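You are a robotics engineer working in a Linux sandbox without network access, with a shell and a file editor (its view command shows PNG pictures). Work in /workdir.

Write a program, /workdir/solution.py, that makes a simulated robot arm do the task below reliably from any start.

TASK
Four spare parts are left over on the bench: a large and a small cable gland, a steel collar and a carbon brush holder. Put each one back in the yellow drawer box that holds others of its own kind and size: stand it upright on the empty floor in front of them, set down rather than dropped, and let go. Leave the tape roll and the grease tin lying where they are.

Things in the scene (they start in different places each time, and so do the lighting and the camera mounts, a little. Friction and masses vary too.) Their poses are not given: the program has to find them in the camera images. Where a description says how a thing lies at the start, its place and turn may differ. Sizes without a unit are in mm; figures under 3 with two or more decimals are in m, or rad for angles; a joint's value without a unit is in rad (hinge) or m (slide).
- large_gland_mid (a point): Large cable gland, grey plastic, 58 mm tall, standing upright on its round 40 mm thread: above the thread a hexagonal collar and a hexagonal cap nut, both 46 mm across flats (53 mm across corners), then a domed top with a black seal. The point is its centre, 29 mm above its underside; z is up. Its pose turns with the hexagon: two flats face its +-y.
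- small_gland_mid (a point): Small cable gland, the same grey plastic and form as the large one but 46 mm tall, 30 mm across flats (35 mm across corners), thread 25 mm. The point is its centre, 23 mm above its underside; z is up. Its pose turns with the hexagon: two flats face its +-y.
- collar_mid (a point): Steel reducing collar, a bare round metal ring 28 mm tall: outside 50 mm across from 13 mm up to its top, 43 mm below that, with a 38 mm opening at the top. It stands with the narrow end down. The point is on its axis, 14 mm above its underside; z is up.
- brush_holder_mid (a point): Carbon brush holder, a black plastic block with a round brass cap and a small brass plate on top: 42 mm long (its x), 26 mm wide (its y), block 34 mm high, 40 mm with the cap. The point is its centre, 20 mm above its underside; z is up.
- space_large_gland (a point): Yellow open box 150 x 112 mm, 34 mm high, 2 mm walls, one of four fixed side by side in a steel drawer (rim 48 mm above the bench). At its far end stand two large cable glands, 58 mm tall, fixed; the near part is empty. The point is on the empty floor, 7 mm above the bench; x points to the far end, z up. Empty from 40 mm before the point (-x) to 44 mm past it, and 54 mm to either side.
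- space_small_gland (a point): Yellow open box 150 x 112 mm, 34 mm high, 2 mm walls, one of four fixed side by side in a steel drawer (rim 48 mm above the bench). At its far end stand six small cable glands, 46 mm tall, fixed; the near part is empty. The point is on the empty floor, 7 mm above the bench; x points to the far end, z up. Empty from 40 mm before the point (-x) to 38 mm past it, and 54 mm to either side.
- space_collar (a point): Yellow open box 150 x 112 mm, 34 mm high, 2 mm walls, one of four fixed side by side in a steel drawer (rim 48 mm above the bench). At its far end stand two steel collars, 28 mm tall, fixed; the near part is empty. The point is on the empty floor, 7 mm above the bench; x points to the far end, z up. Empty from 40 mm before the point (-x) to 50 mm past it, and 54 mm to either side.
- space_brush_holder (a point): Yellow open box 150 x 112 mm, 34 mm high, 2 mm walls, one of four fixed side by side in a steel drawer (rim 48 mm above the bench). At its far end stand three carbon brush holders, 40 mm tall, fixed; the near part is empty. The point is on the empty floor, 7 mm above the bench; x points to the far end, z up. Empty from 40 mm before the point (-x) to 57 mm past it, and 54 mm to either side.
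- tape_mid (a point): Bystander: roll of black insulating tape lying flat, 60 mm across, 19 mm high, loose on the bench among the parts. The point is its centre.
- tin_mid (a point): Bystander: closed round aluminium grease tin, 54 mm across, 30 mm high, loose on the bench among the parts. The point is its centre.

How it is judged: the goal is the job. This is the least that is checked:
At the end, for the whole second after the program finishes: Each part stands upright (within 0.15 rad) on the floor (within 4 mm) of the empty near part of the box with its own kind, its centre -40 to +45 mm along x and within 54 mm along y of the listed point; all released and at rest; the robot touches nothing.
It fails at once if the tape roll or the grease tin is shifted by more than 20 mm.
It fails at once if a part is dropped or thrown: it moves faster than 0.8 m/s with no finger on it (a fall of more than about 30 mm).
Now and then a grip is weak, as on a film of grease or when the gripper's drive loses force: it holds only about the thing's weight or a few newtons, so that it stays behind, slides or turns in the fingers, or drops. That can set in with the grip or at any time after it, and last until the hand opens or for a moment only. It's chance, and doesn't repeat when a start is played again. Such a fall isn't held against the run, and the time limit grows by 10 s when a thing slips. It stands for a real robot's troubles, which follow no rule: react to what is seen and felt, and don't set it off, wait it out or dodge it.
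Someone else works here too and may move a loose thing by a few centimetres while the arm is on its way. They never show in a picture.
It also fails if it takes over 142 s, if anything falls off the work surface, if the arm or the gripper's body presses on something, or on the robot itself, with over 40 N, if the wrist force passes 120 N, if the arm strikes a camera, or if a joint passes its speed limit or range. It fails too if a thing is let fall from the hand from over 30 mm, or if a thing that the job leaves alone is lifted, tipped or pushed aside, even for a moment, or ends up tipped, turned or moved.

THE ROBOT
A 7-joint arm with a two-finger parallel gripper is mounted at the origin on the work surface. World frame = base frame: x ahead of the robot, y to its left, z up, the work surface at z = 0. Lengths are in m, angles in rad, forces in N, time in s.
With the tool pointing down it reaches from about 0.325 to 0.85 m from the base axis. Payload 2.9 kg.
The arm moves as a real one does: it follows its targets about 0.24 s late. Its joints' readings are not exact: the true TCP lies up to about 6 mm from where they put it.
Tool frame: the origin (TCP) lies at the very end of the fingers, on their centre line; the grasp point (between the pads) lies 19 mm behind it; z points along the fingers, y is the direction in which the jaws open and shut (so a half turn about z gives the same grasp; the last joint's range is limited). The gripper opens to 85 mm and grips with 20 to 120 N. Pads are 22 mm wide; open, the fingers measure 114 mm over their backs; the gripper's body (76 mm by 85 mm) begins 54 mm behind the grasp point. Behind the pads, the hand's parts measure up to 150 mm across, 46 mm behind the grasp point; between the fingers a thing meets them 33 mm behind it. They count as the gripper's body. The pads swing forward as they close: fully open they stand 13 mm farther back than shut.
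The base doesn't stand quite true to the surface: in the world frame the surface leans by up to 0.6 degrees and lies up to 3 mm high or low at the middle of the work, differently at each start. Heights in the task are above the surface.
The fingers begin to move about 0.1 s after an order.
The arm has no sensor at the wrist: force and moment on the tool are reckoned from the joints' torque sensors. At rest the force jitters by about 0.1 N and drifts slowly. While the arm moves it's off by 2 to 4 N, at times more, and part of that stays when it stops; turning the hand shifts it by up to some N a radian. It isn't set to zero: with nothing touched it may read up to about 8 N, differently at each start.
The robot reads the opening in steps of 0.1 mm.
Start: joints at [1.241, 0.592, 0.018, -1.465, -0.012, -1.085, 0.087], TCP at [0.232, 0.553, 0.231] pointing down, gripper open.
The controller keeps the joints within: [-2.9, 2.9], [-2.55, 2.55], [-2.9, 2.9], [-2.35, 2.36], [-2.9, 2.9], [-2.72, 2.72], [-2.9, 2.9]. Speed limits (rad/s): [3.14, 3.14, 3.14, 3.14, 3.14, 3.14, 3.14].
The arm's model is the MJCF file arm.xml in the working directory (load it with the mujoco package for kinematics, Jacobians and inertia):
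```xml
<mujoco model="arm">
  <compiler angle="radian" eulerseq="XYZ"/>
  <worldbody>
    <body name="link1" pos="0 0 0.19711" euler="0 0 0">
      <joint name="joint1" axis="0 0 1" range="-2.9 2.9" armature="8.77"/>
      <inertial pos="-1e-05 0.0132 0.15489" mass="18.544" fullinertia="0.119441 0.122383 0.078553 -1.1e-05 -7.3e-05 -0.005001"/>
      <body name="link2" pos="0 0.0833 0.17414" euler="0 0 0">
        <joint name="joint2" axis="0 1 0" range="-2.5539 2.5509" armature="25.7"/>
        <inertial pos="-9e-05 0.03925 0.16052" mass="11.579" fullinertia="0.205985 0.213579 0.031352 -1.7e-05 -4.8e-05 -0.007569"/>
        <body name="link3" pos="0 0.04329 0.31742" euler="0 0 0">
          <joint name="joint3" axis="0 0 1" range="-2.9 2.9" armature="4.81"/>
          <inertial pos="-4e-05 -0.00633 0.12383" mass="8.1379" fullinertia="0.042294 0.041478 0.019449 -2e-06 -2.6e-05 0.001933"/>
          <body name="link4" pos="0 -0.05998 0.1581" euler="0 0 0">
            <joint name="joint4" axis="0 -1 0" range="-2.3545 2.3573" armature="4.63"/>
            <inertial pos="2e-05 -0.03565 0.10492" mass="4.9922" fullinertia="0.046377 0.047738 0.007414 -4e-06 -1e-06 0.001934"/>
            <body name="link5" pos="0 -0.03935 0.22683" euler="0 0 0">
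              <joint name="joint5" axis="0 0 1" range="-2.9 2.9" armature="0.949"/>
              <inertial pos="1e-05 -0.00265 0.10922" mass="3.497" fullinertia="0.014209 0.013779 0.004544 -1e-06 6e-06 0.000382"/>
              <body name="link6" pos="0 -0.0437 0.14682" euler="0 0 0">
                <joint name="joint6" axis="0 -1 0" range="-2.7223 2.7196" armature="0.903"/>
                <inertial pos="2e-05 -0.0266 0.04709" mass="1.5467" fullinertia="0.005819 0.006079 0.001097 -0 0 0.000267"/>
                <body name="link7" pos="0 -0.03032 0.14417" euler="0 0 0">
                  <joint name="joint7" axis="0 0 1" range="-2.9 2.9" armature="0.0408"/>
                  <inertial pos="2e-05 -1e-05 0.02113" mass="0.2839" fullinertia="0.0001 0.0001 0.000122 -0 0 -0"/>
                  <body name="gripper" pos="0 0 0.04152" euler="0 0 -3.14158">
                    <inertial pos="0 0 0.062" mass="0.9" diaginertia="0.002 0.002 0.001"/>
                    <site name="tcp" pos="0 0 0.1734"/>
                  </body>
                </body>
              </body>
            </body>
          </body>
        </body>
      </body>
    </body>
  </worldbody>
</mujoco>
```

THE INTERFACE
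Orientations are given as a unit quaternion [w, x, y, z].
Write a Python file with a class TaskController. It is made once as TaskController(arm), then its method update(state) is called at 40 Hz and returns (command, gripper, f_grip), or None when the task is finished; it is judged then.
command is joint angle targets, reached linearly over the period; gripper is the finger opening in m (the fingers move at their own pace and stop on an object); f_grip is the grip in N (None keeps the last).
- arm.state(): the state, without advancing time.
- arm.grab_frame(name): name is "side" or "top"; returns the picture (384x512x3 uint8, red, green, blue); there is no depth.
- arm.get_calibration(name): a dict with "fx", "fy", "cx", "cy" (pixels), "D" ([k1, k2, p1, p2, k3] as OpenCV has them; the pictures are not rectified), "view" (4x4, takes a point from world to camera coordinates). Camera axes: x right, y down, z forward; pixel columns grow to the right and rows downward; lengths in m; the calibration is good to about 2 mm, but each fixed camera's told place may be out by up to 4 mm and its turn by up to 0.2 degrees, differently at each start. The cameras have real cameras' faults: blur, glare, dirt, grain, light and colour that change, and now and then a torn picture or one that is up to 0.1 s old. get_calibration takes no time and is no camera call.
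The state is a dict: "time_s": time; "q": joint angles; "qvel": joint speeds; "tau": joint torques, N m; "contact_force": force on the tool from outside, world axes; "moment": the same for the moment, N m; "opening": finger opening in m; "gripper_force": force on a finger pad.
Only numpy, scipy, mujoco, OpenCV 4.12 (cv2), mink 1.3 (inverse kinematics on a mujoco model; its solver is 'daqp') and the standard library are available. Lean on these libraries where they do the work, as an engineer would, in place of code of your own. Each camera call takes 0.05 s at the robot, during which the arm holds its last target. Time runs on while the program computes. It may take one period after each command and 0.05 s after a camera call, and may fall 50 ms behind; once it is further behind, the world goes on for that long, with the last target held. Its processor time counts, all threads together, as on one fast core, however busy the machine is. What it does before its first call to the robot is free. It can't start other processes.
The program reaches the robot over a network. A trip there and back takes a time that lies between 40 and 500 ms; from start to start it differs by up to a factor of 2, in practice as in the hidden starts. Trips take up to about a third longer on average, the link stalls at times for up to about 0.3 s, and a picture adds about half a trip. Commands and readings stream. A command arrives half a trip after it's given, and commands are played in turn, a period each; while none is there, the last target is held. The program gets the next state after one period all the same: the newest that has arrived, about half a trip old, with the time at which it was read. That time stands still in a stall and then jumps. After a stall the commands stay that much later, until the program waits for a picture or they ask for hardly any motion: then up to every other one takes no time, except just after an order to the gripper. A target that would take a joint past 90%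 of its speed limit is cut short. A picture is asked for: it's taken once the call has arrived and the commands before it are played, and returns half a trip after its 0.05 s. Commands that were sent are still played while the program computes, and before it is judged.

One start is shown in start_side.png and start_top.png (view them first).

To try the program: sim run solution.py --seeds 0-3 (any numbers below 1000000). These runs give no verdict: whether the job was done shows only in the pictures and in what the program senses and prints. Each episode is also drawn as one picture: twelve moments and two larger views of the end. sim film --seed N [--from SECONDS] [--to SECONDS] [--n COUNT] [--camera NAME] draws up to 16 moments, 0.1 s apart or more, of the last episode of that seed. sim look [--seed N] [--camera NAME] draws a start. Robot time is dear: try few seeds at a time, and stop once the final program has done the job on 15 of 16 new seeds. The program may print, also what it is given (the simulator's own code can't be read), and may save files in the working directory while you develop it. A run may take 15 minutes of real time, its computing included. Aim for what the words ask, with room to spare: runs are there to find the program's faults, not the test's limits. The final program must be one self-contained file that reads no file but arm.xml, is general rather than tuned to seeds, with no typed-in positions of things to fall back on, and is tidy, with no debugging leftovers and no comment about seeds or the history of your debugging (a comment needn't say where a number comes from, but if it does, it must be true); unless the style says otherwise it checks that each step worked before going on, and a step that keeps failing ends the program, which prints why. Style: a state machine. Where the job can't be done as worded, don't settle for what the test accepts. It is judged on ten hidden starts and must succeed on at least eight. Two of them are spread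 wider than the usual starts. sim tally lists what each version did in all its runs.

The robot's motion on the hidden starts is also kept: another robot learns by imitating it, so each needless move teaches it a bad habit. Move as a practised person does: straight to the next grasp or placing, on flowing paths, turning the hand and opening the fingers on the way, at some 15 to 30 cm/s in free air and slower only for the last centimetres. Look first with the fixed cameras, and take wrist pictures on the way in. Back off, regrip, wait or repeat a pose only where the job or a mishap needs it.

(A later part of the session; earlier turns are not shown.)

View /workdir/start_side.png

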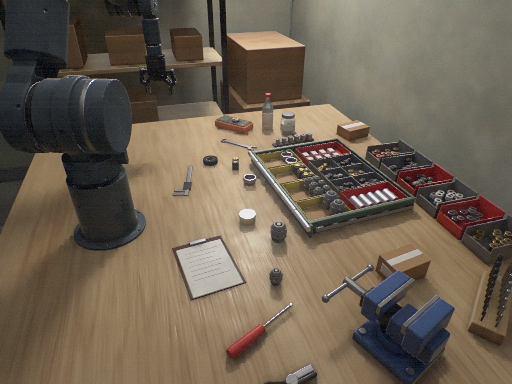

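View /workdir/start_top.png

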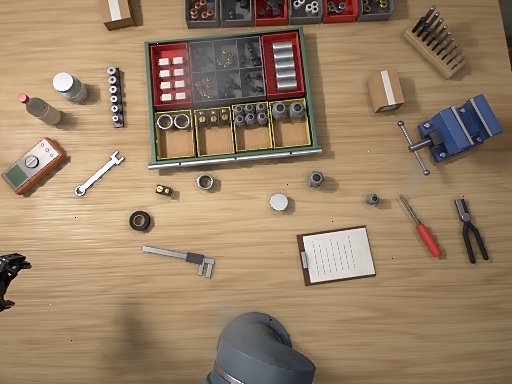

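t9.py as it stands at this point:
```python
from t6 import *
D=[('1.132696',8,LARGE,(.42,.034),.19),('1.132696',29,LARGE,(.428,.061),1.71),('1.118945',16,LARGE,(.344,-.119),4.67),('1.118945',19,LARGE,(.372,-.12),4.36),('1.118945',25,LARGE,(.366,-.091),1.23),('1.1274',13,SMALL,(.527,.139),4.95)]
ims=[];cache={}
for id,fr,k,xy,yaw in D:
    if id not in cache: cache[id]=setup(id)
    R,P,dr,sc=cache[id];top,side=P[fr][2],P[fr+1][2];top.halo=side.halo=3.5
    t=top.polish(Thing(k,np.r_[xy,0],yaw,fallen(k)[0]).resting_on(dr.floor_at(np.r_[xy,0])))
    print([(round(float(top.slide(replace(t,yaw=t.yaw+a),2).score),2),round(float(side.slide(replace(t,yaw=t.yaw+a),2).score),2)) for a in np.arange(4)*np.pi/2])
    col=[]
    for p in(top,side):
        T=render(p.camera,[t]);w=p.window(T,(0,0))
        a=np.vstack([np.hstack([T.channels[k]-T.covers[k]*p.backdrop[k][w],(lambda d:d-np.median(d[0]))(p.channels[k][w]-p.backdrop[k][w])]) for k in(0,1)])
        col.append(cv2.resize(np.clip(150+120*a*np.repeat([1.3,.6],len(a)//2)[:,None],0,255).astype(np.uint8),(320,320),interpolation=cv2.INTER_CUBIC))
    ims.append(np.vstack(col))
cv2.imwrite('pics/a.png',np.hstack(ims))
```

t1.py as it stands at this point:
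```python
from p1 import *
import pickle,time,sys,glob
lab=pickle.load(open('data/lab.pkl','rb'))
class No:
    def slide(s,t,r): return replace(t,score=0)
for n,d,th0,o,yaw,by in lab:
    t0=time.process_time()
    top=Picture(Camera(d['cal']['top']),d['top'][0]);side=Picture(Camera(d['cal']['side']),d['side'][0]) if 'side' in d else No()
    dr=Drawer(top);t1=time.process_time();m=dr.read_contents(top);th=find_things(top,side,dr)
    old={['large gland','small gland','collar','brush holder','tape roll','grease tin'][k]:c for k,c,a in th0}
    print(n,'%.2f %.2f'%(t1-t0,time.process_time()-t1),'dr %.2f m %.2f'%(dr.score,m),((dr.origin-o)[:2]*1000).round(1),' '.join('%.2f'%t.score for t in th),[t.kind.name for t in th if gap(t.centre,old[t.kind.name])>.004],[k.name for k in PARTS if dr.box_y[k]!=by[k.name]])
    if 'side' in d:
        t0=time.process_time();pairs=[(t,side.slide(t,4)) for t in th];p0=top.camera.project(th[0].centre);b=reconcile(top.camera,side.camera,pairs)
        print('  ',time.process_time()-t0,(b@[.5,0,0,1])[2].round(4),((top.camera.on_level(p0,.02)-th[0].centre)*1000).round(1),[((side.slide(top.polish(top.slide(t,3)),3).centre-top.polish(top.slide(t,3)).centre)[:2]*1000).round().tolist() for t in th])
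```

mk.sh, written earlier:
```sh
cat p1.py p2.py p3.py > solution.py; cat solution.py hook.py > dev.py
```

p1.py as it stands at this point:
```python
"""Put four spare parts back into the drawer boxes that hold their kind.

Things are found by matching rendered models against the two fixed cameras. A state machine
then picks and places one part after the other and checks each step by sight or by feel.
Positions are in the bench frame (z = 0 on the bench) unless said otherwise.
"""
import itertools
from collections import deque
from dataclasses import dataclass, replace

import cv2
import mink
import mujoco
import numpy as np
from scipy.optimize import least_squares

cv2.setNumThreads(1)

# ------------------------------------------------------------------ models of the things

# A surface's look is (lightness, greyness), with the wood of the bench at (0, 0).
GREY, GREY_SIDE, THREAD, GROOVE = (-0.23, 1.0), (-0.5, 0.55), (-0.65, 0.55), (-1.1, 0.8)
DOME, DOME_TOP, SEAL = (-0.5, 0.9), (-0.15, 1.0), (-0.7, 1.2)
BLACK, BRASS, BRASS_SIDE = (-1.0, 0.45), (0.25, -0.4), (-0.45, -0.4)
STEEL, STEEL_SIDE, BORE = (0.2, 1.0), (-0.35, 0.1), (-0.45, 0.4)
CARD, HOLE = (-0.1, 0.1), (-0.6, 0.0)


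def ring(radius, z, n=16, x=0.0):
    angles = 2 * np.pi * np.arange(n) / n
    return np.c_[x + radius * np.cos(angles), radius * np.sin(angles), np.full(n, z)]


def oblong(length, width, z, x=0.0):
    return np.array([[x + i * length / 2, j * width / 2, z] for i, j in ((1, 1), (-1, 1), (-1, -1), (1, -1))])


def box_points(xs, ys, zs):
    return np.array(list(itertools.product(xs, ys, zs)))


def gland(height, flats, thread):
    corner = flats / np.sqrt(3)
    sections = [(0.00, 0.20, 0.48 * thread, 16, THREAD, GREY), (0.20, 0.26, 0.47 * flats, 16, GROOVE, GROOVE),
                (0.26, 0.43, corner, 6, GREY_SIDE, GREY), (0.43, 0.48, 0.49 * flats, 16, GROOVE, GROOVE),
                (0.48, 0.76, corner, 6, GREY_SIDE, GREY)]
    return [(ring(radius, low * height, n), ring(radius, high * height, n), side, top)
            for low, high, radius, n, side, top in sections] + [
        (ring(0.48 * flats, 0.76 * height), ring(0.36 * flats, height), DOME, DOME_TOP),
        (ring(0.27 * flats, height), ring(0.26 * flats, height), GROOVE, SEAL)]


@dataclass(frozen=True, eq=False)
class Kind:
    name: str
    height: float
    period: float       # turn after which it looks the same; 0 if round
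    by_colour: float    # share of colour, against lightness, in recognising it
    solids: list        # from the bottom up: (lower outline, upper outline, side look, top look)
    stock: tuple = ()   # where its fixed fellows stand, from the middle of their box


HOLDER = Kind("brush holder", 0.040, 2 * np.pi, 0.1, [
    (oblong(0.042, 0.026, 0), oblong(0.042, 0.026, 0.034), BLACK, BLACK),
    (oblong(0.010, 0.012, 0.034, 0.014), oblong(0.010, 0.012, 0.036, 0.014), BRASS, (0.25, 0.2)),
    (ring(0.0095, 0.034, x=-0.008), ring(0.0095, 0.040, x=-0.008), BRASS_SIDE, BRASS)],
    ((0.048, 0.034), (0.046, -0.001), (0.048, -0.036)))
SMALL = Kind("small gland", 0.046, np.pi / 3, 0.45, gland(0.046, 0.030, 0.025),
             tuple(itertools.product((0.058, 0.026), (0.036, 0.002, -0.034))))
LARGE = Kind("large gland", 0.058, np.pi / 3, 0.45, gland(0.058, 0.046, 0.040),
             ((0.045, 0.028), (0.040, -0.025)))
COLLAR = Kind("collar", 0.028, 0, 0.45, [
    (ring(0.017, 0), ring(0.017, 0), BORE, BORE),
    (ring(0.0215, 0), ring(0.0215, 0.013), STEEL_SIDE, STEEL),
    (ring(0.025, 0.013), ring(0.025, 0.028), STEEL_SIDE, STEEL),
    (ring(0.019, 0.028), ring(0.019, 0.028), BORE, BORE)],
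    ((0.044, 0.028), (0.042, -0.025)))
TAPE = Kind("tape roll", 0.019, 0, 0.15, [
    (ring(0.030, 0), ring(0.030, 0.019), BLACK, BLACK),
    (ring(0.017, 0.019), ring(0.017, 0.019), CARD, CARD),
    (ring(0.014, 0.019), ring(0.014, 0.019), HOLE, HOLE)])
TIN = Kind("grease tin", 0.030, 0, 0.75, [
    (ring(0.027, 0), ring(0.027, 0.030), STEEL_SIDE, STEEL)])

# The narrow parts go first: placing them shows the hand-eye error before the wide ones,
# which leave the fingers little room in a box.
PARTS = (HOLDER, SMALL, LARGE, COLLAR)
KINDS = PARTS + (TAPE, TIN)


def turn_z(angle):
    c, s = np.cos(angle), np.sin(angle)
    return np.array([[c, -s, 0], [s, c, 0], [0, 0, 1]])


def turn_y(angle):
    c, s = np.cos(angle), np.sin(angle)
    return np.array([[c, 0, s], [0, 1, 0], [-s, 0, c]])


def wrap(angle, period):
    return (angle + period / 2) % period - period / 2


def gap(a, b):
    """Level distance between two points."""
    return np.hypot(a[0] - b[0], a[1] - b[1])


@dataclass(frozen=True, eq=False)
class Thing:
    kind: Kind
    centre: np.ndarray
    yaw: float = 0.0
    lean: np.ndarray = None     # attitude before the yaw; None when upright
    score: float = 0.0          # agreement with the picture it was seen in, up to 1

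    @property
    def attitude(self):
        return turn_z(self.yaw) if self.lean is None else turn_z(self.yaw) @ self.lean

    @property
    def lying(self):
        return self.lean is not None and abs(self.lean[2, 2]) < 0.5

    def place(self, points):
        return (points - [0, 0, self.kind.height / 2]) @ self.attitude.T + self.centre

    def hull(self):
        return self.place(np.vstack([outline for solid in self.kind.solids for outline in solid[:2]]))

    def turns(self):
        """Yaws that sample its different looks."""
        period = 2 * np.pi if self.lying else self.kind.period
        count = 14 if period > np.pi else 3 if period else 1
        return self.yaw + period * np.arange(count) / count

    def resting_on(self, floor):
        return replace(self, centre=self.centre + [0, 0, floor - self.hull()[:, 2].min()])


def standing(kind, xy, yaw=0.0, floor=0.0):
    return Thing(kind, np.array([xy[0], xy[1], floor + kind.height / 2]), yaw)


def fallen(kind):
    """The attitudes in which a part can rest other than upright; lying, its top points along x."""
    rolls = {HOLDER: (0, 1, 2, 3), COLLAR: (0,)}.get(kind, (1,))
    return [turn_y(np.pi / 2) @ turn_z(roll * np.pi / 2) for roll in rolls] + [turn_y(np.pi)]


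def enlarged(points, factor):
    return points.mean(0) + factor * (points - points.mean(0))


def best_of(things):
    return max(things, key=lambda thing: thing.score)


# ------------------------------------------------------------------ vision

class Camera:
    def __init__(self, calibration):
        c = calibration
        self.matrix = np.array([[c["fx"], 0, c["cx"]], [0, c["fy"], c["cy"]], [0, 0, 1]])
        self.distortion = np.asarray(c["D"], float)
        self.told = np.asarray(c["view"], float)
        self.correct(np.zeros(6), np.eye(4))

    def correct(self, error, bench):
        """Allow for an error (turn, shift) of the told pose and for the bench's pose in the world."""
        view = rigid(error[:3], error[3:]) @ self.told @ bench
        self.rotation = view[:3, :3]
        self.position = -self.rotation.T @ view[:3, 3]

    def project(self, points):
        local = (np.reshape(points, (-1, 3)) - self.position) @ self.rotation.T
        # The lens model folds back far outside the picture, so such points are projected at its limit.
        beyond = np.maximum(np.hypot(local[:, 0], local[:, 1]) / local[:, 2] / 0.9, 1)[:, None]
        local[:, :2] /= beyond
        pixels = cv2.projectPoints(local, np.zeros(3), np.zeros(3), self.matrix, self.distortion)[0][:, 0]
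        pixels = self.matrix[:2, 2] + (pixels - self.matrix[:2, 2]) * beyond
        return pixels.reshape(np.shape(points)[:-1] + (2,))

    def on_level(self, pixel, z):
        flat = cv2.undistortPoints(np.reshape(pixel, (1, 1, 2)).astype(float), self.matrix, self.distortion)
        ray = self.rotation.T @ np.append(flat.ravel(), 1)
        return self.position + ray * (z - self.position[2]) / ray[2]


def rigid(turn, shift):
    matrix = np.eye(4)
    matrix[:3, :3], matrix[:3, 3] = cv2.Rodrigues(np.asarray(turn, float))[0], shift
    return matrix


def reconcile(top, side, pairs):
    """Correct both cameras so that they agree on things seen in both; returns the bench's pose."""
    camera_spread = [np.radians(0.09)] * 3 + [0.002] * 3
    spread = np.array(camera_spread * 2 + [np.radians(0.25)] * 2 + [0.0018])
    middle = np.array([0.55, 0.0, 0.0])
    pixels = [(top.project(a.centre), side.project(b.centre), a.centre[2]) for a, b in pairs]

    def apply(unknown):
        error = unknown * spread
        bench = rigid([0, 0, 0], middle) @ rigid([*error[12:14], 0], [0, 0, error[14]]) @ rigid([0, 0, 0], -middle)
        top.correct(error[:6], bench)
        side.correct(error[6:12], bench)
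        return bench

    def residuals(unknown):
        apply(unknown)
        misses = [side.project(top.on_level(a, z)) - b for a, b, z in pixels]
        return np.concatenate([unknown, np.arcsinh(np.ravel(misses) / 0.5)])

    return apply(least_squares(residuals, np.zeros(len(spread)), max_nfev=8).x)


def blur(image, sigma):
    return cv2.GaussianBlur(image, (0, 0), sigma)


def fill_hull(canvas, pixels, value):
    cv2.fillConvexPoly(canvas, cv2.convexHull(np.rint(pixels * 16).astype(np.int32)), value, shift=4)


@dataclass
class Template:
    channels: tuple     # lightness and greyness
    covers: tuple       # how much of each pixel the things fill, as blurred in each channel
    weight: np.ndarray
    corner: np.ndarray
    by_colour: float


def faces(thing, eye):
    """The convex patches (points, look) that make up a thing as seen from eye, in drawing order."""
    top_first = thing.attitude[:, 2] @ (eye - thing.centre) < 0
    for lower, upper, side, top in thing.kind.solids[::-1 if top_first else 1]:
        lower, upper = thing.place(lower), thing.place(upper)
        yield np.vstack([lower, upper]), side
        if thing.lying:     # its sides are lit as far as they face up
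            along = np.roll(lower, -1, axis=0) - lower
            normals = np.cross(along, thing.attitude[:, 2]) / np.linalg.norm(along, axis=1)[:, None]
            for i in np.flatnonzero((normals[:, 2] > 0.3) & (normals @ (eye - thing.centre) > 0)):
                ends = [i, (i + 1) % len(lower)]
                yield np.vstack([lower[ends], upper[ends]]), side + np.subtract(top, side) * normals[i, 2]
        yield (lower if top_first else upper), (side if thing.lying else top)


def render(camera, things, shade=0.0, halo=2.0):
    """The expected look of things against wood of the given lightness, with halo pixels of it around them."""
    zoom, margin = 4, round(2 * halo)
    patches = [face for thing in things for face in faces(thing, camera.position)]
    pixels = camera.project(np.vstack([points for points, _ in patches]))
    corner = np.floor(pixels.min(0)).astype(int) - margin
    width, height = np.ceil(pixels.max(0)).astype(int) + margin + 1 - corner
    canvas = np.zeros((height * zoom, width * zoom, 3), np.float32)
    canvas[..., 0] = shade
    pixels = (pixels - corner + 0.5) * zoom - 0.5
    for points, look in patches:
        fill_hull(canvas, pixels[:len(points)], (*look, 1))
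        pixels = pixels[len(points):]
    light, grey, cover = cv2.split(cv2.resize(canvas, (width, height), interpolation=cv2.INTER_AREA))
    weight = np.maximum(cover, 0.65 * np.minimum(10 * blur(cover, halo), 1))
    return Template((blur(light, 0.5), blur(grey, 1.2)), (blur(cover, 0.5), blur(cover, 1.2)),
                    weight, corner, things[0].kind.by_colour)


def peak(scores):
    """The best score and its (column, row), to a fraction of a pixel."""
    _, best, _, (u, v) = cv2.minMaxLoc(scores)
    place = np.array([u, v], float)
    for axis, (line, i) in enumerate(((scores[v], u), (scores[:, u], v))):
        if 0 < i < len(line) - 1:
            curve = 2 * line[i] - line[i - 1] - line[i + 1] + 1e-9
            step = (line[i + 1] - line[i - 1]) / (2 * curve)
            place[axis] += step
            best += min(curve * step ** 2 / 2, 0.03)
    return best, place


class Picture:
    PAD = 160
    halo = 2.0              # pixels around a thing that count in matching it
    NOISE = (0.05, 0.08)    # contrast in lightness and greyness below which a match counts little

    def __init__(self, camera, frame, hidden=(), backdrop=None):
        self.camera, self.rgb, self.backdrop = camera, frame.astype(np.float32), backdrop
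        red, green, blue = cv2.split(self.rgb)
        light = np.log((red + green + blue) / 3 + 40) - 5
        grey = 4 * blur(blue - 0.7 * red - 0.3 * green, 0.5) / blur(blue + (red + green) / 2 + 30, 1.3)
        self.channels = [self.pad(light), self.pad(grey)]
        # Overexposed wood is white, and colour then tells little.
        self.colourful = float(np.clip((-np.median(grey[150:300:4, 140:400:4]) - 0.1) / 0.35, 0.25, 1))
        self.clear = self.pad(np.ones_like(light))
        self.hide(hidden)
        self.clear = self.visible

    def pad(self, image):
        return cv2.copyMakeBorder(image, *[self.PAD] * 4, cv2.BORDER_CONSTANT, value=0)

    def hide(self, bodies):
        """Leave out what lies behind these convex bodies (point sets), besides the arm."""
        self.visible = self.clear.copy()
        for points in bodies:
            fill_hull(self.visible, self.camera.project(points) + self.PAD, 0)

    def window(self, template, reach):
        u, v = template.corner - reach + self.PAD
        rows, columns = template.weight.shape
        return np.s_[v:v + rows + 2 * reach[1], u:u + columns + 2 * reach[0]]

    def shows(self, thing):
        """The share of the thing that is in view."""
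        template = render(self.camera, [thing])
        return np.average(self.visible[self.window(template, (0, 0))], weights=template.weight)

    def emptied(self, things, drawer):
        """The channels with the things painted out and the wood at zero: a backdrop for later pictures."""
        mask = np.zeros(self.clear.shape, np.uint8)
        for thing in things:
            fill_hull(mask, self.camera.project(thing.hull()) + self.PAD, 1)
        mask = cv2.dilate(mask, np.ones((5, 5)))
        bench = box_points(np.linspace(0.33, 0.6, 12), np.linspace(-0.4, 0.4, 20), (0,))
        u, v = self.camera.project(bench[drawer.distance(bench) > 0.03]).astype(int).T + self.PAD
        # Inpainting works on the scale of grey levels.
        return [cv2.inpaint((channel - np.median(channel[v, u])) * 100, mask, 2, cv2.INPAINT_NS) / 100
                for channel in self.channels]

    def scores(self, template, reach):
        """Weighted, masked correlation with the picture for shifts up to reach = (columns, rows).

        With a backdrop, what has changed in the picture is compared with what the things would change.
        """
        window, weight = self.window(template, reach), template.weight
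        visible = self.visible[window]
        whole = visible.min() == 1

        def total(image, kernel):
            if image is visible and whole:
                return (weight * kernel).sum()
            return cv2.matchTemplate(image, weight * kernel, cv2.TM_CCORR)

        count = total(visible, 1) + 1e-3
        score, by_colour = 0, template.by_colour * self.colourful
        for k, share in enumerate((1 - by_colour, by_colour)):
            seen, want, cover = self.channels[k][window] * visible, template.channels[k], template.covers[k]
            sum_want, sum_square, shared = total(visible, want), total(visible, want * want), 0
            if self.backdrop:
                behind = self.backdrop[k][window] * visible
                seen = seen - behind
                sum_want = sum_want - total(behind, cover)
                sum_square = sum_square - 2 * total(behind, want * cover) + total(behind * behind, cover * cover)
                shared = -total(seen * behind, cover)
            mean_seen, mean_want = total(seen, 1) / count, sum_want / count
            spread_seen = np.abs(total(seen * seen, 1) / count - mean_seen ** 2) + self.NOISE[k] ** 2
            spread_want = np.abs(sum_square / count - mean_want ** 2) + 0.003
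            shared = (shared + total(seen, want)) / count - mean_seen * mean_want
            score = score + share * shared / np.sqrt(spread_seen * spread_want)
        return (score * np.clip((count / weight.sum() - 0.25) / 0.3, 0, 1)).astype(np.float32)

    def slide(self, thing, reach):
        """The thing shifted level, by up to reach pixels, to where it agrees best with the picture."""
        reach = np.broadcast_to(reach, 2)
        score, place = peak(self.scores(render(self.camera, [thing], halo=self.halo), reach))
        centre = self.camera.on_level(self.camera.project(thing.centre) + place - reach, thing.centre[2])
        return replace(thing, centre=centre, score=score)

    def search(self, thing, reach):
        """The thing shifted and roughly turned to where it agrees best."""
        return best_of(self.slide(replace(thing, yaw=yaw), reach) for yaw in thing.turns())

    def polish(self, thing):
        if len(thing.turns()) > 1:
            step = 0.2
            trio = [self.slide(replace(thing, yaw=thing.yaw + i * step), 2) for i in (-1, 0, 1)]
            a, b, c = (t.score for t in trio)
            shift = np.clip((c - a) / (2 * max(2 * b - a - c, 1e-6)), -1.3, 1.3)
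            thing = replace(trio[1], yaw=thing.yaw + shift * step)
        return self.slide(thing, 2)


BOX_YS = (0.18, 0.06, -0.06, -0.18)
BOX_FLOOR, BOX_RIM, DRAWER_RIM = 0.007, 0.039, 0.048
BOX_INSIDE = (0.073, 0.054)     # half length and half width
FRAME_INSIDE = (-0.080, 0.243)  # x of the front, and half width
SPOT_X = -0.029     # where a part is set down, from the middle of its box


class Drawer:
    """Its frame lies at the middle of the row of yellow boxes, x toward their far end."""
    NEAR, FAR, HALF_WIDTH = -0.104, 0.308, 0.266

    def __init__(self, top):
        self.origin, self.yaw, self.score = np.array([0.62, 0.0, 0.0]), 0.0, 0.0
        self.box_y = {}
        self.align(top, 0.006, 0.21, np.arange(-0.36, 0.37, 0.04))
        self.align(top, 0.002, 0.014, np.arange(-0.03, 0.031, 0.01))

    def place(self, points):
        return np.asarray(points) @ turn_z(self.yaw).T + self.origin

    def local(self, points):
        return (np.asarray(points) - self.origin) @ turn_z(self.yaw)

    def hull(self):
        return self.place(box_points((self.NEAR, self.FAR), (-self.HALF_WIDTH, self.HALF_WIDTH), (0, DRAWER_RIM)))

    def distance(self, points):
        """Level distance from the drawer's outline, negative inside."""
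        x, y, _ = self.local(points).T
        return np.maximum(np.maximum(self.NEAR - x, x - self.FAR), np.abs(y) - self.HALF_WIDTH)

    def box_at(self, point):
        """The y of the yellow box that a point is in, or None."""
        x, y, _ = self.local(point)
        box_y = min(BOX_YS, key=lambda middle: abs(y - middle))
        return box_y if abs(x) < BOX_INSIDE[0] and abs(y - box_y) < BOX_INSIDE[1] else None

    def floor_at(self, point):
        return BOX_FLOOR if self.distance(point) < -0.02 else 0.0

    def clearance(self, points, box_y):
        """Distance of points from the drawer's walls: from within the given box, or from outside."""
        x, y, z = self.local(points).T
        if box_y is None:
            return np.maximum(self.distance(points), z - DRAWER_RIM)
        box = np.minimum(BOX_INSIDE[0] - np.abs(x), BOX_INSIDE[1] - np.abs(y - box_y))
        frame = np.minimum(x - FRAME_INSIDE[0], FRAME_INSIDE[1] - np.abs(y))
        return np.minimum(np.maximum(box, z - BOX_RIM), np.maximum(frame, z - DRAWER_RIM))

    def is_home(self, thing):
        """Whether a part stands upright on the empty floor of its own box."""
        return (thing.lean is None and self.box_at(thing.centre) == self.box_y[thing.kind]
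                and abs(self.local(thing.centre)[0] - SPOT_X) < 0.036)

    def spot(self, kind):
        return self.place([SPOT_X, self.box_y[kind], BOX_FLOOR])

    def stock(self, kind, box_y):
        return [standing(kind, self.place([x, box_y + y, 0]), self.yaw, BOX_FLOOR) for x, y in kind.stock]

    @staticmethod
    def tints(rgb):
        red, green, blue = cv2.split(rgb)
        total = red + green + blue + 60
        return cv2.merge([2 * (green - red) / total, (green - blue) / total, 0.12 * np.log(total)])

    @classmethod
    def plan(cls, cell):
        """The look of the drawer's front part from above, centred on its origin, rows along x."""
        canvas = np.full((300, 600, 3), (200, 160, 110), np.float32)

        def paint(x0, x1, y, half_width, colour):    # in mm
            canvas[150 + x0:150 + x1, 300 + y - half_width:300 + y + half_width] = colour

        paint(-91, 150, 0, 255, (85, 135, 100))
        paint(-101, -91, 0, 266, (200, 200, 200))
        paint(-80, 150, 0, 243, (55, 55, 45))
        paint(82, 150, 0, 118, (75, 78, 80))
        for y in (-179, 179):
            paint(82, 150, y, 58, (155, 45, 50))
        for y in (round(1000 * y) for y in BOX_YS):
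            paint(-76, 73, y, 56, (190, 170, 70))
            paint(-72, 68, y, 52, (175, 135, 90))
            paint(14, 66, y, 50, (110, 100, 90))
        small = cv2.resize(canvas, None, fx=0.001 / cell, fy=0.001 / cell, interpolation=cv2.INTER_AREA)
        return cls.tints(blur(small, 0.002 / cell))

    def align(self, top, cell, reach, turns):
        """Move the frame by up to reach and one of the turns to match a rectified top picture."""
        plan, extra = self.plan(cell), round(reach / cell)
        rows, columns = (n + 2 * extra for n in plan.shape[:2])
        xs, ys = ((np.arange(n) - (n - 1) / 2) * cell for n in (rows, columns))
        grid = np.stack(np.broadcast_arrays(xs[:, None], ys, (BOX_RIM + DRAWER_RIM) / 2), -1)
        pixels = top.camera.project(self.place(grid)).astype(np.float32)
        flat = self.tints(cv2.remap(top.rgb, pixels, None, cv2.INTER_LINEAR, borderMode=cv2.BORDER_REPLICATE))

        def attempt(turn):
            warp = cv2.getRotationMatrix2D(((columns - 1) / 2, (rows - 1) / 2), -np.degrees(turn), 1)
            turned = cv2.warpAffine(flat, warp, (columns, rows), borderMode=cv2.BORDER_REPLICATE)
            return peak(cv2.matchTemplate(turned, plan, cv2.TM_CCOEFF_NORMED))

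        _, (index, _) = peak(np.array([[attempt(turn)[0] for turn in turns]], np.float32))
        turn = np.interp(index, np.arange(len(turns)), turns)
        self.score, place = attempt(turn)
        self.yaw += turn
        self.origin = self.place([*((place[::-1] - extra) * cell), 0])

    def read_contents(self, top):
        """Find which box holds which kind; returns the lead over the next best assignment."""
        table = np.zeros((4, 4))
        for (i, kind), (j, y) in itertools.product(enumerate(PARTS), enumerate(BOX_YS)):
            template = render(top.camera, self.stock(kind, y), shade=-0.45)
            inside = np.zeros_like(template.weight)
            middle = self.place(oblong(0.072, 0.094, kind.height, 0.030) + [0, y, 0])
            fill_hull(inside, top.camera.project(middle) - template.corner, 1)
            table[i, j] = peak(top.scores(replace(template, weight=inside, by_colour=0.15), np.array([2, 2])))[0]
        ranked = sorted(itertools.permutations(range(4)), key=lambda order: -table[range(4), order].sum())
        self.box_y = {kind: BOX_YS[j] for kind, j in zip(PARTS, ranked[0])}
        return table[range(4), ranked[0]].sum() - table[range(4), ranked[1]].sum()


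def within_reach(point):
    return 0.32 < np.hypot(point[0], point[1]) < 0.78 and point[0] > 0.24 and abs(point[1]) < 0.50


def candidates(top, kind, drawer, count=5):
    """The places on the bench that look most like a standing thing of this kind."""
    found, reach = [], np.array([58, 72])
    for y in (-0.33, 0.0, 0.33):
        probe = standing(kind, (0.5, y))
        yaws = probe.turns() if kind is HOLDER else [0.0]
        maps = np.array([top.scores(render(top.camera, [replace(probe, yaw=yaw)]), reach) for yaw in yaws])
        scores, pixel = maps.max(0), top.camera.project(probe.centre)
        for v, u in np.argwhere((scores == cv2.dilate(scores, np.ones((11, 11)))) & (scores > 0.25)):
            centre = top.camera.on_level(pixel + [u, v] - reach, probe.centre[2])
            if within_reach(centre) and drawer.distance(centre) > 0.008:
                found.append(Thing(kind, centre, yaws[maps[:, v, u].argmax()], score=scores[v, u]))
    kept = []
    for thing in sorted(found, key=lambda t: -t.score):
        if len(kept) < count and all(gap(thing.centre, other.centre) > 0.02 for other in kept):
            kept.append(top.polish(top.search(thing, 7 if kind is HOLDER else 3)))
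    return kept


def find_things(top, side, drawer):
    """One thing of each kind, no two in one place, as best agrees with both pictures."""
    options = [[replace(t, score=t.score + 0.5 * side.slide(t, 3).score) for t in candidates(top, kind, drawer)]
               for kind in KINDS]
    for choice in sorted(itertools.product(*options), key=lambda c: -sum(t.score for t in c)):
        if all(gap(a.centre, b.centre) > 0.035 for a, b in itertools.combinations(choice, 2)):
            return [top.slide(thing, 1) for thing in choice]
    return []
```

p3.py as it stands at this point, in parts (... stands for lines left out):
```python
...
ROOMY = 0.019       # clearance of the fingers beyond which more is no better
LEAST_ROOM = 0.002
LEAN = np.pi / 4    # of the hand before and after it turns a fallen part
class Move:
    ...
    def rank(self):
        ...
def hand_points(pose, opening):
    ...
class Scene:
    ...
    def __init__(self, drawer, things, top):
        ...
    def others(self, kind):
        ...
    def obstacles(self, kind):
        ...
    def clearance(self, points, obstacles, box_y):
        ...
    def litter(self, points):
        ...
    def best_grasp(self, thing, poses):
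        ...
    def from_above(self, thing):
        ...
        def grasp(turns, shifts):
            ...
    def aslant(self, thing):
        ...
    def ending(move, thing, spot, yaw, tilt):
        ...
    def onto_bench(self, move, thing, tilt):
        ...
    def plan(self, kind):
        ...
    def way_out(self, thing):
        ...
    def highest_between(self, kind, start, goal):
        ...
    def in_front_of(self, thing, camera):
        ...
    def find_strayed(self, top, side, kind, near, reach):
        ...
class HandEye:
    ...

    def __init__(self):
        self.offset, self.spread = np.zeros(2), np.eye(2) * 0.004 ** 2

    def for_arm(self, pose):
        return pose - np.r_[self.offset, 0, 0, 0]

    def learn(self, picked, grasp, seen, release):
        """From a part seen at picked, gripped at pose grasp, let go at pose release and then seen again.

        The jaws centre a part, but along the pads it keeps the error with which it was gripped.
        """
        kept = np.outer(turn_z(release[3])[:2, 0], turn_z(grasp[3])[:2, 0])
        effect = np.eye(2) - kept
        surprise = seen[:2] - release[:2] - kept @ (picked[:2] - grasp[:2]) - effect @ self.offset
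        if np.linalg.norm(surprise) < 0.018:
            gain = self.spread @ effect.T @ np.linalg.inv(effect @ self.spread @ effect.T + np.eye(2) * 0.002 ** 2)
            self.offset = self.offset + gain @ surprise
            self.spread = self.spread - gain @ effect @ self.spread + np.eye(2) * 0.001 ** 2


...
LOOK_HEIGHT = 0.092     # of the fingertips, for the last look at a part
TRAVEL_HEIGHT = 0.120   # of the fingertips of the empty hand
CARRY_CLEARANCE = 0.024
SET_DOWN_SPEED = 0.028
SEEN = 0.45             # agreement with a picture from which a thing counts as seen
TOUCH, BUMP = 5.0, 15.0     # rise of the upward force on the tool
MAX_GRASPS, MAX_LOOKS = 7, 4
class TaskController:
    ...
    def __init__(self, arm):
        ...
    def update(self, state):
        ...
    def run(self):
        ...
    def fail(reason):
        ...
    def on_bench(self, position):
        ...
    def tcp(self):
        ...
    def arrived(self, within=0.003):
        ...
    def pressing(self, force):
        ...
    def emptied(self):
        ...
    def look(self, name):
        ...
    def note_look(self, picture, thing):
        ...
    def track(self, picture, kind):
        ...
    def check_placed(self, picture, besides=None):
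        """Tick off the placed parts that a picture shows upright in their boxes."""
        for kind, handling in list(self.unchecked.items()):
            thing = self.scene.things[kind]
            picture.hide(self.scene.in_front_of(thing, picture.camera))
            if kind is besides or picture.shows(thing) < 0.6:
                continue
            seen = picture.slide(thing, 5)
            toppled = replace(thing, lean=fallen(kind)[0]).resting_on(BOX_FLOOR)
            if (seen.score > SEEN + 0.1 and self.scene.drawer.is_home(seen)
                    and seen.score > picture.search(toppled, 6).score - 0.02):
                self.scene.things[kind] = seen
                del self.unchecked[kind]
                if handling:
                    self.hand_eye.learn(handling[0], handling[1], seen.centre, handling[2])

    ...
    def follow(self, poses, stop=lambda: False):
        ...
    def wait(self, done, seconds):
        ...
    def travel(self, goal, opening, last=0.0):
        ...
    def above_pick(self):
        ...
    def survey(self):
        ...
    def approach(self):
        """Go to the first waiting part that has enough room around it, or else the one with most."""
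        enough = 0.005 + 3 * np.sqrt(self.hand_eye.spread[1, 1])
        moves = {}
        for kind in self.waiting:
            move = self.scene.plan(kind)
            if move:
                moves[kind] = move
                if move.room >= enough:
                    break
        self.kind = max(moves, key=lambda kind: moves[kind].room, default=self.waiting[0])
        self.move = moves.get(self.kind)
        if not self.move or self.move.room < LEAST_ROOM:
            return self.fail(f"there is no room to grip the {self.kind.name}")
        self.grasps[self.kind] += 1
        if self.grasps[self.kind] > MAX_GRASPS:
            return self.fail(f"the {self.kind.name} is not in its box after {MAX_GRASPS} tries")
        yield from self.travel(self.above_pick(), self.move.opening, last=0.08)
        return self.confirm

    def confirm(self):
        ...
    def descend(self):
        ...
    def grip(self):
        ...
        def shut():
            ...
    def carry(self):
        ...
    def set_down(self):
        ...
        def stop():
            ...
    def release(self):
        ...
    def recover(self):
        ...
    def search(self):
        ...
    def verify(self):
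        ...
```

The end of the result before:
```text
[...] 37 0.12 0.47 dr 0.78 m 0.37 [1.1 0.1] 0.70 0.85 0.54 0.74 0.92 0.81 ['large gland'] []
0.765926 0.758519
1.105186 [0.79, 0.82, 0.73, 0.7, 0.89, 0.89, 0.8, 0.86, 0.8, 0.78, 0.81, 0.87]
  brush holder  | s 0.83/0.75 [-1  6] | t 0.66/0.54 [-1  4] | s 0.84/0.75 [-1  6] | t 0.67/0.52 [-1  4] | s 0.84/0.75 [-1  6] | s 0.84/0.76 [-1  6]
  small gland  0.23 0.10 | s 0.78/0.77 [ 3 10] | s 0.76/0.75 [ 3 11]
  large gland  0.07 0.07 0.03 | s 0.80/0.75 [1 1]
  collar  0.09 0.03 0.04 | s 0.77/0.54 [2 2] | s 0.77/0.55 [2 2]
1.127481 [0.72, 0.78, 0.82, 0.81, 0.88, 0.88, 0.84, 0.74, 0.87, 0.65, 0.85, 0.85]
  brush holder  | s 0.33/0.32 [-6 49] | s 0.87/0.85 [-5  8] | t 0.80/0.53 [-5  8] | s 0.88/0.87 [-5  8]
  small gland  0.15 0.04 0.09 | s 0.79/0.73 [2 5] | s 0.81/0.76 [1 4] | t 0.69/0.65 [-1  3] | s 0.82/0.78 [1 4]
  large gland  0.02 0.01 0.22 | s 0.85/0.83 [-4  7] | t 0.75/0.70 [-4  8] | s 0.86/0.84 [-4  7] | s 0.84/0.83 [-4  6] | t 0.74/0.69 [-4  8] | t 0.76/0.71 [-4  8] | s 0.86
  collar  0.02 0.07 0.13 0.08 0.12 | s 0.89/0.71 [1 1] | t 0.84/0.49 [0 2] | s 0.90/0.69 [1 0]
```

```bash
cd /workdir; python3 - <<'E'
s=open('p1.py').read()
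s=s.replace("height), GROOVE, SEAL)]","height), SEAL_SIDE, SEAL)]").replace("(0.27 * flats, height), ring(0.26","(0.26 * flats, height), ring(0.25")
s=s.replace("DOME, DOME_TOP, SEAL = (-0.5, 0.9), (-0.15, 1.0), (-0.7, 1.2)","DOME, DOME_TOP, SEAL, SEAL_SIDE = (-0.45, 1.0), (-0.1, 1.0), (-0.7, 1.2), (-1.0, 0.9)")
s=s.replace("        lower, upper = thing.place(lower), thing.place(upper)\n","        lower, upper = thing.place(lower), thing.place(upper)\n        if side == GROOVE and not thing.lying:      # the cameras don't see into it\n            side = top = GREY_SIDE\n")
open('p1.py','w').write(s)
E
sh mk.sh; python3 t9.py; OMP_NUM_THREADS=1 python3 t1.py | awk '/^[0-9c]/{for(i=1;i<=NF;i++)if($i~/^0\.[0-9][0-9]$/)v[++n]=$i; a+=v[n-4];b+=v[n-3];c++} /\[.[a-z]/ && !/small gland., .large/{print} END{print a/c,b/c}'; python3 t6.py 2>&1| head -20 | grep gland| cut -c1-170
```

```text
[(0.76, 0.6), (0.64, 0.57), (0.63, 0.52), (0.56, 0.51)]
[(0.86, 0.79), (0.64, 0.6), (0.75, 0.73), (0.7, 0.66)]
[(0.72, 0.68), (0.65, 0.56), (0.61, 0.65), (0.54, 0.46)]
[(0.64, 0.73), (0.61, 0.65), (0.52, 0.7), (0.49, 0.56)]
[(0.7, 0.68), (0.47, 0.48), (0.56, 0.56), (0.62, 0.57)]
[(0.72, 0.72), (0.57, 0.58), (0.6, 0.7), (0.44, 0.54)]
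0.775 0.774259
  small gland  0.22 0.11 | s 0.79/0.77 [1 3] | s 0.77/0.75 [ 3 12]
  large gland  0.07 0.05 0.03 | s 0.83/0.74 [1 1]
  small gland  0.15 0.04 0.08 | s 0.80/0.73 [2 5] | s 0.82/0.76 [1 4] | t 0.72/0.65 [-1  3] | s 0.83/0.78 [1 5]
  large gland  0.02 0.01 0.22 | s 0.86/0.83 [-4  7] | t 0.79/0.70 [-4  8] | s 0.87/0.84 [-4  7] | s 0.86/0.83 [-4  7] | t 0.77/0.70 [-3  8] | t 0.79/0.71 [-3  8] | s 0.87
  small gland  0.06 | s 0.80/0.70 [3 5] | s 0.80/0.70 [3 5] | s 0.79/0.69 [3 5]
  large gland  0.03 0.06 0.25 | s 0.82/0.77 [0 2] | s 0.82/0.77 [0 2] | s 0.84/0.74 [1 2]
  small gland  0.16 0.11 | t 0.78/0.57 [3 0] | s 0.84/0.78 [4 5] | s 0.84/0.77 [4 5] | t 0.79/0.58 [3 0] | t 0.73/0.54 [3 0] | s 0.83/0.76 [4 6]
  large gland  | s 0.31/0.37 [17 -7] 0.13 0.18 | s 0.34/0.36 [25 17] | s 0.77/0.79 [6 2] | t 0.74/0.52 [5 1] | s 0.80/0.81 [6 2]
```

```bash
cd /workdir; python3 - <<'E'
def rep(a,b):
    global s
    assert a in s,a
    s=s.replace(a,b)
s=open('p3.py').read()
rep("def learn(self, picked, grasp, seen, release):","def learn(self, picked, grasp, release, seen, noise):")
rep("effect.T + np.eye(2) * 0.002 ** 2)","effect.T + np.eye(2) * noise ** 2)")
rep("self.hand_eye.learn(handling[0], handling[1], seen.centre, handling[2])",'''noise = 0.002 if picture.camera is self.cameras["top"] else 0.003
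                    self.hand_eye.learn(*handling, seen.centre, noise)''')
rep("score - 0.02)","score - 0.03)")
rep("0.005 + 3 * np.sqrt","0.005 + 2.5 * np.sqrt")
open('p3.py','w').write(s)
E
sh mk.sh; sim run dev.py --seeds 10-17 | cut -c1-150
```

```text
seed 10: ran (31.42 s, 1.16 s of it while the program computed)
  peaks (forces smoothed over 0.04 s; joint_speed as a share of its limit): {'wrist_N': 22.81, 'joint_speed': 0.55}
  printed:
    id 1.155276
    0.35 scores [0.73, 0.81, 0.85, 0.75, 0.89, 0.87] [0.88, 0.83, 0.84, 0.78, 0.87, 0.86]
    5.40 brush holder held 25.5/26.0 room 24 open 74 [ 0.51  0.29  0.01 -1.31  0.  ] -> [ 0.58 -0.1   0.02 -0.06  0.  ]
    8.85    down -0.2 
    12.57 small gland held 32.7/34.6 room 18 open 71 [ 0.43 -0.31  0.01  0.41  0.  ] -> [ 0.57 -0.22  0.02 -0.06  0.  ]
    15.13    down 0.4 
    18.05    placed brush holder 0.87 [4.8 2.3] off [1.5 2.6]
    18.05    placed small gland 0.65 [-1.7  2.9] off [1.5 2.6]
    19.59 large gland held 51.7/53.1 room 16 open 85 [ 0.44  0.19  0.02 -0.48  0.  ] -> [ 0.59  0.02  0.02 -0.06  0.  ]
    22.22    down 0.2 
    24.14    placed large gland 0.72 [ 1.7 -1.4] off [1.7 2.4]
    25.68 collar held 48.1/49.9 room 18 open 85 [ 0.42 -0.03  0.01 -0.06  0.  ] -> [ 0.59  0.14  0.02 -0.06  0.  ]
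    28.48    down 0.9 
    29.98    placed collar 0.75 [-1.6  2.7] off [1.6 3.2]
    Done: all four parts stand in their boxes.
seed 11: ran (36.25 s, 1.31 s of it while the program computed)
  peaks (forces smoothed over 0.04 s; joint_speed as a share of its limit): {'wrist_N': 55.95, 'joint_speed': 0.37}
  printed:
    id 1.131485
    0.38 scores [0.7, 0.69, 0.71, 0.72, 0.86, 0.58] [0.87, 0.35, 0.77, 0.7, 0.74, 0.78]
    7.07 brush holder held 25.3/26.0 room 24 open 74 [ 0.52 -0.39  0.01 -0.64  0.  ] -> [ 0.58  0.25  0.02 -0.08  0.  ]
    11.32    down 0.5 
    11.57 MOVED top grease tin [433. -55.  15.] yaw 0.00 up sc 0.58 -> grease tin [419. -90.  15.] yaw 0.00 up sc 0.65
    13.86    placed brush holder 0.76 [-5.8  0.4] off [-1.4 -1.5]
    15.46 small gland held 32.7/34.6 room 24 open 83 [0.38 0.31 0.01 1.31 0.  ] -> [ 0.56  0.01  0.02 -0.08  0.  ]
    18.60    down 1.7 
    18.86 MOVED top grease tin [419. -90.  15.] yaw 0.00 up sc 0.65 -> grease tin [434. -56.  15.] yaw 0.00 up sc 0.62
    22.54 large gland held 51.8/53.1 room 16 open 85 [ 0.41 -0.27  0.02 -0.09  0.  ] -> [ 0.57  0.13  0.02 -0.08  0.  ]
    26.67    down 5.0 SLIPPED F 77
    26.92    placed small gland 0.78 [-2.1  5.3] off [-0.9  1.4]
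    28.82    unchecked large gland shows 0.81 sc 0.63
    30.11    placed large gland 0.60 [-1.6  6. ] off [-0.9  1.4]
    30.35 collar held 47.4/49.8 room 18 open 85 [0.38 0.17 0.01 0.71 0.  ] -> [ 0.55 -0.11  0.02 -0.08  0.  ]
    33.30    down 2.2 
    34.79    placed collar 0.83 [2.1 3.3] off [-0.1  1.9]
    Done: all four parts stand in their boxes.
seed 12: ran (32.68 s, 1.18 s of it while the program computed)
  peaks (forces smoothed over 0.04 s; joint_speed as a share of its limit): {'wrist_N': 41.31, 'joint_speed': 0.48}
  printed:
    id 1.119136
    0.43 scores [0.74, 0.79, 0.79, 0.73, 0.83, 0.9] [0.85, 0.88, 0.88, 0.84, 0.84, 0.92]
    5.58 brush holder held 41.3/42.0 room 21 open 85 [ 0.42  0.11  0.01 -0.86  0.  ] -> [ 0.63  0.03  0.02 -0.06  0.  ]
    8.16    down 3.0 
    10.68    placed brush holder 0.82 [ 6.1 11.2] off [0.5 7.4]
    12.38 small gland held 32.8/34.6 room 24 open 83 [ 0.4  -0.17  0.01  0.34  0.  ] -> [ 0.62 -0.21  0.02 -0.06  0.  ]
    14.99    down 2.5 
    18.50    placed small gland 0.77 [4.2 6.2] off [0.7 9.2]
    20.02 large gland held 51.7/53.1 room 16 open 85 [0.4  0.34 0.02 0.33 0.  ] -> [ 0.64  0.15  0.02 -0.06  0.  ]
    22.85    down 3.5 
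    27.08 collar held 47.1/49.9 room 18 open 85 [ 0.48 -0.18  0.01 -0.32  0.  ] -> [ 0.62 -0.09  0.02 -0.06  0.  ]
    29.51    down 1.9 
    31.12    placed large gland 0.76 [6.9 9.4] off [ 1.4 11.3]
    31.12    placed collar 0.83 [1.1 1.9] off [ 1.4 11.3]
    Done: all four parts stand in their boxes.
seed 13: ran (34.83 s, 1.43 s of it while the program computed)
  peaks (forces smoothed over 0.04 s; joint_speed as a share of its limit): {'wrist_N': 22.04, 'joint_speed': 0.52}; upsets: ['large_gland was moved 3
  printed:
    id 1.141609
    0.42 scores [0.77, 0.8, 0.82, 0.72, 0.83, 0.91] [0.8, 0.82, 0.75, 0.83, 0.8, 0.91]
    5.86 brush holder held 25.5/26.0 room 19 open 74 [ 0.44  0.02  0.01 -1.35  0.  ] -> [ 0.6  -0.16  0.02 -0.05  0.  ]
    8.93    down 0.0 
    11.19    placed brush holder 0.78 [6.5 2.7] off [2.4 2.9]
    12.88 small gland held 32.8/34.6 room 24 open 83 [ 0.38 -0.2   0.01 -0.09  0.  ] -> [ 0.62  0.2   0.02 -0.05  0.  ]
    16.65    down 0.2 
    16.93 MOVED top large gland [386. 191.  29.] yaw 0.73 up sc 0.82 -> large gland [368. 164.  29.] yaw 0.71 up sc 0.69
    19.14    placed small gland 0.82 [ 0.8 11.5] off [0.4 7.3]
    20.68 large gland held 52.1/53.1 room 16 open 85 [ 0.37  0.16  0.02 -0.33  0.  ] -> [ 0.6  -0.04  0.02 -0.05  0.  ]
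    24.62    down -0.3 SLIPPED F 21
    26.62    unchecked large gland shows 0.72 sc 0.78
    28.35 collar held 47.5/49.9 room 18 open 85 [ 0.46 -0.14  0.01 -0.05  0.  ] -> [ 0.61  0.08  0.02 -0.05  0.  ]
    31.33    down 0.9 
    32.91    unchecked large gland shows 0.86 sc 0.78
    32.91    placed collar 0.84 [-0.6 -0.4] off [0.4 7.2]
    33.33    placed large gland 0.74 [ 2.7 -1.5] off [0.4 7.2]
    Done: all four parts stand in their boxes.
seed 14: ran (31.49 s, 1.26 s of it while the program computed)
  peaks (forces smoothed over 0.04 s; joint_speed as a share of its limit): {'wrist_N': 34.12, 'joint_speed': 0.58}
  printed:
    id 1.132935
    0.31 scores [0.67, 0.75, 0.78, 0.73, 0.84, 0.83] [0.9, 0.71, 0.77, 0.84, 0.8, 0.89]
    2.92 MOVED side small gland [555. 310.  23.] yaw 0.60 up sc 0.75 -> small gland [551. 295.  23.] yaw 1.30 up sc 0.72
    4.39 brush holder held 25.3/26.0 room 24 open 74 [0.42 0.34 0.01 0.19 0.  ] -> [ 0.63 -0.07  0.02  0.06  0.  ]
    7.79    down 2.6 
    10.43    placed brush holder 0.84 [6.9 8.8] off [-0.2  4.7]
    12.01 small gland held 32.5/34.6 room 15 open 83 [ 0.55  0.29  0.01 -1.32  0.  ] -> [0.61 0.17 0.02 0.06 0.  ]
    14.71    down 1.4 
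    18.80 large gland held 51.8/53.1 room 16 open 85 [ 0.44 -0.2   0.02  0.14  0.  ] -> [0.62 0.05 0.02 0.06 0.  ]
    21.73    down 1.6 
    24.54    placed small gland 0.82 [-8.7 12.7] off [-8.1  7.7]
    24.54    unchecked large gland shows 0.82 sc 0.82
    25.87    placed large gland 0.55 [-1.5  2.6] off [-7.9  7.4]
    26.13 collar held 46.8/49.9 room 18 open 85 [ 0.54 -0.38  0.01  0.06  0.  ] -> [ 0.63 -0.19  0.02  0.06  0.  ]
    28.63    down 2.0 
    30.05    placed collar 0.85 [-1.1  1.5] off [-8.1  7.8]
    Done: all four parts stand in their boxes.
seed 15: ran (32.56 s, 1.23 s of it while the program computed)
  peaks (forces smoothed over 0.04 s; joint_speed as a share of its limit): {'wrist_N': 35.86, 'joint_speed': 0.43}
  printed:
    id 1.130811
    0.41 scores [0.76, 0.78, 0.74, 0.75, 0.85, 0.86] [0.84, 0.87, 0.74, 0.82, 0.75, 0.91]
    4.75 brush holder held 41.5/42.0 room 19 open 85 [ 0.34  0.27  0.01 -0.16  0.  ] -> [ 0.61  0.05  0.02 -0.08  0.  ]
    8.85    down -0.3 SLIPPED F 15
    11.35    placed brush holder 0.85 [3.4 7.6] off [0. 0.]
    13.00 small gland held 32.7/34.6 room 24 open 83 [0.38 0.19 0.01 0.36 0.  ] -> [ 0.63  0.29  0.02 -0.08  0.  ]
    15.75    down 2.1 
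    19.40    placed small gland 0.75 [-0.2  4.2] off [0.5 3.1]
    19.62 large gland held 52.0/53.1 room 16 open 85 [ 0.48  0.04  0.02 -0.33  0.  ] -> [ 0.6  -0.07  0.02 -0.08  0.  ]
    21.98    down 1.3 
    25.54 collar held 47.8/49.9 room 18 open 85 [ 0.51 -0.23  0.01  0.44  0.  ] -> [ 0.62  0.17  0.02 -0.08  0.  ]
    29.14    down 3.4 
    30.70    unchecked large gland shows 0.86 sc 0.81
    30.70    placed collar 0.85 [-1.8  3.6] off [0.4 4.3]
    31.08    placed large gland 0.79 [ 2.2 -1. ] off [0.5 3.5]
    Done: all four parts stand in their boxes.
seed 16: ran (37.02 s, 1.17 s of it while the program computed)
  peaks (forces smoothed over 0.04 s; joint_speed as a share of its limit): {'wrist_N': 28.11, 'joint_speed': 0.33}; upsets: ['large_gland was moved 2
  printed:
    id 1.126419
    0.34 scores [0.72, 0.75, 0.73, 0.74, 0.82, 0.9] [0.85, 0.88, 0.78, 0.7, 0.85, 0.84]
    4.99 MOVED side large gland [ 354. -415.   29.] yaw -0.05 up sc 0.73 -> large gland [ 374. -418.   29.] yaw 0.22 up sc 0.85
    6.42 brush holder held 25.5/26.0 room 18 open 62 [ 0.44 -0.29  0.01 -1.16  0.  ] -> [ 0.62 -0.04  0.02 -0.03  0.  ]
    9.34    down 0.6 
    12.29    placed brush holder 0.86 [2.3 3.9] off [0.1 2.5]
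    13.74 large gland held 51.8/53.1 room 16 open 85 [ 0.37 -0.42  0.02 -0.83  0.  ] -> [ 0.62  0.08  0.02 -0.03  0.  ]
    14.56 RECOVER [ 375. -416.   74.] minF 4.298333935439587
    16.70 large gland held 51.7/53.1 room 16 open 85 [ 0.37 -0.42  0.02 -0.83  0.  ] -> [ 0.62  0.08  0.02 -0.03  0.  ]
    20.65    down 0.3 
    22.43    placed large gland 0.83 [-1.7  9.4] off [-2.4  5.4]
    23.89 collar held 47.2/49.8 room 12 open 78 [0.49 0.08 0.01 0.49 0.  ] -> [ 0.61 -0.16  0.02 -0.03  0.  ]
    26.62    down 1.7 
    29.12    placed collar 0.87 [ 5.7 -0.9] off [-1.   4.2]
    30.62 small gland held 32.8/34.6 room 18 open 71 [0.5  0.15 0.01 0.09 0.  ] -> [ 0.61 -0.28  0.02 -0.03  0.  ]
    34.02    down 1.7 
    35.56    placed small gland 0.83 [7.5 2.2] off [-1.1  4.7]
    Done: all four parts stand in their boxes.
seed 17: ran (32.18 s, 1.13 s of it while the program computed)
  peaks (forces smoothed over 0.04 s; joint_speed as a share of its limit): {'wrist_N': 49.77, 'joint_speed': 0.3}
  printed:
    id 1.126174
    0.31 scores [0.74, 0.76, 0.85, 0.73, 0.87, 0.89] [0.85, 0.85, 0.86, 0.81, 0.88, 0.9]
    6.11 brush holder held 25.5/26.0 room 24 open 74 [ 0.4  -0.19  0.01 -0.86  0.  ] -> [ 0.62  0.2   0.02 -0.03  0.  ]
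    9.51    down 3.6 
    13.95    placed brush holder 0.65 [2.7 8. ] off [-1.5  5.7]
    14.29 small gland held 32.7/34.6 room 24 open 83 [ 0.5  -0.35  0.01  0.29  0.  ] -> [ 0.61 -0.16  0.02 -0.03  0.  ]
    17.56    down 5.4 SLIPPED F 73
    19.86    placed small gland 0.75 [2.5 2.7] off [-1.5  5.7]
    21.30 large gland held 52.0/53.1 room 16 open 85 [ 0.42  0.04  0.02 -0.44  0.  ] -> [ 0.62  0.08  0.02 -0.03  0.  ]
    23.77    down 2.2 
    25.67    placed large gland 0.79 [2.9 5.6] off [-2.   7.5]
    27.14 collar held 47.7/50.0 room 18 open 85 [ 0.49 -0.03  0.01 -0.03  0.  ] -> [ 0.62 -0.04  0.02 -0.03  0.  ]
    29.34    down 1.9 
    30.74    placed collar 0.83 [2.6 1.9] off [-2.2  8.1]
    Done: all four parts stand in their boxes.
seed 10 drawn, picture: /workdir/pics/film_22_10.png
seed 11 drawn, picture: /workdir/pics/film_22_11.png
seed 12 drawn, picture: /workdir/pics/film_22_12.png
seed 13 drawn, picture: /workdir/pics/film_22_13.png
seed 14 drawn, picture: /workdir/pics/film_22_14.png
seed 15 drawn, picture: /workdir/pics/film_22_15.png
seed 16 drawn, picture: /workdir/pics/film_22_16.png
seed 17 drawn, picture: /workdir/pics/film_22_17.png
8 run
```

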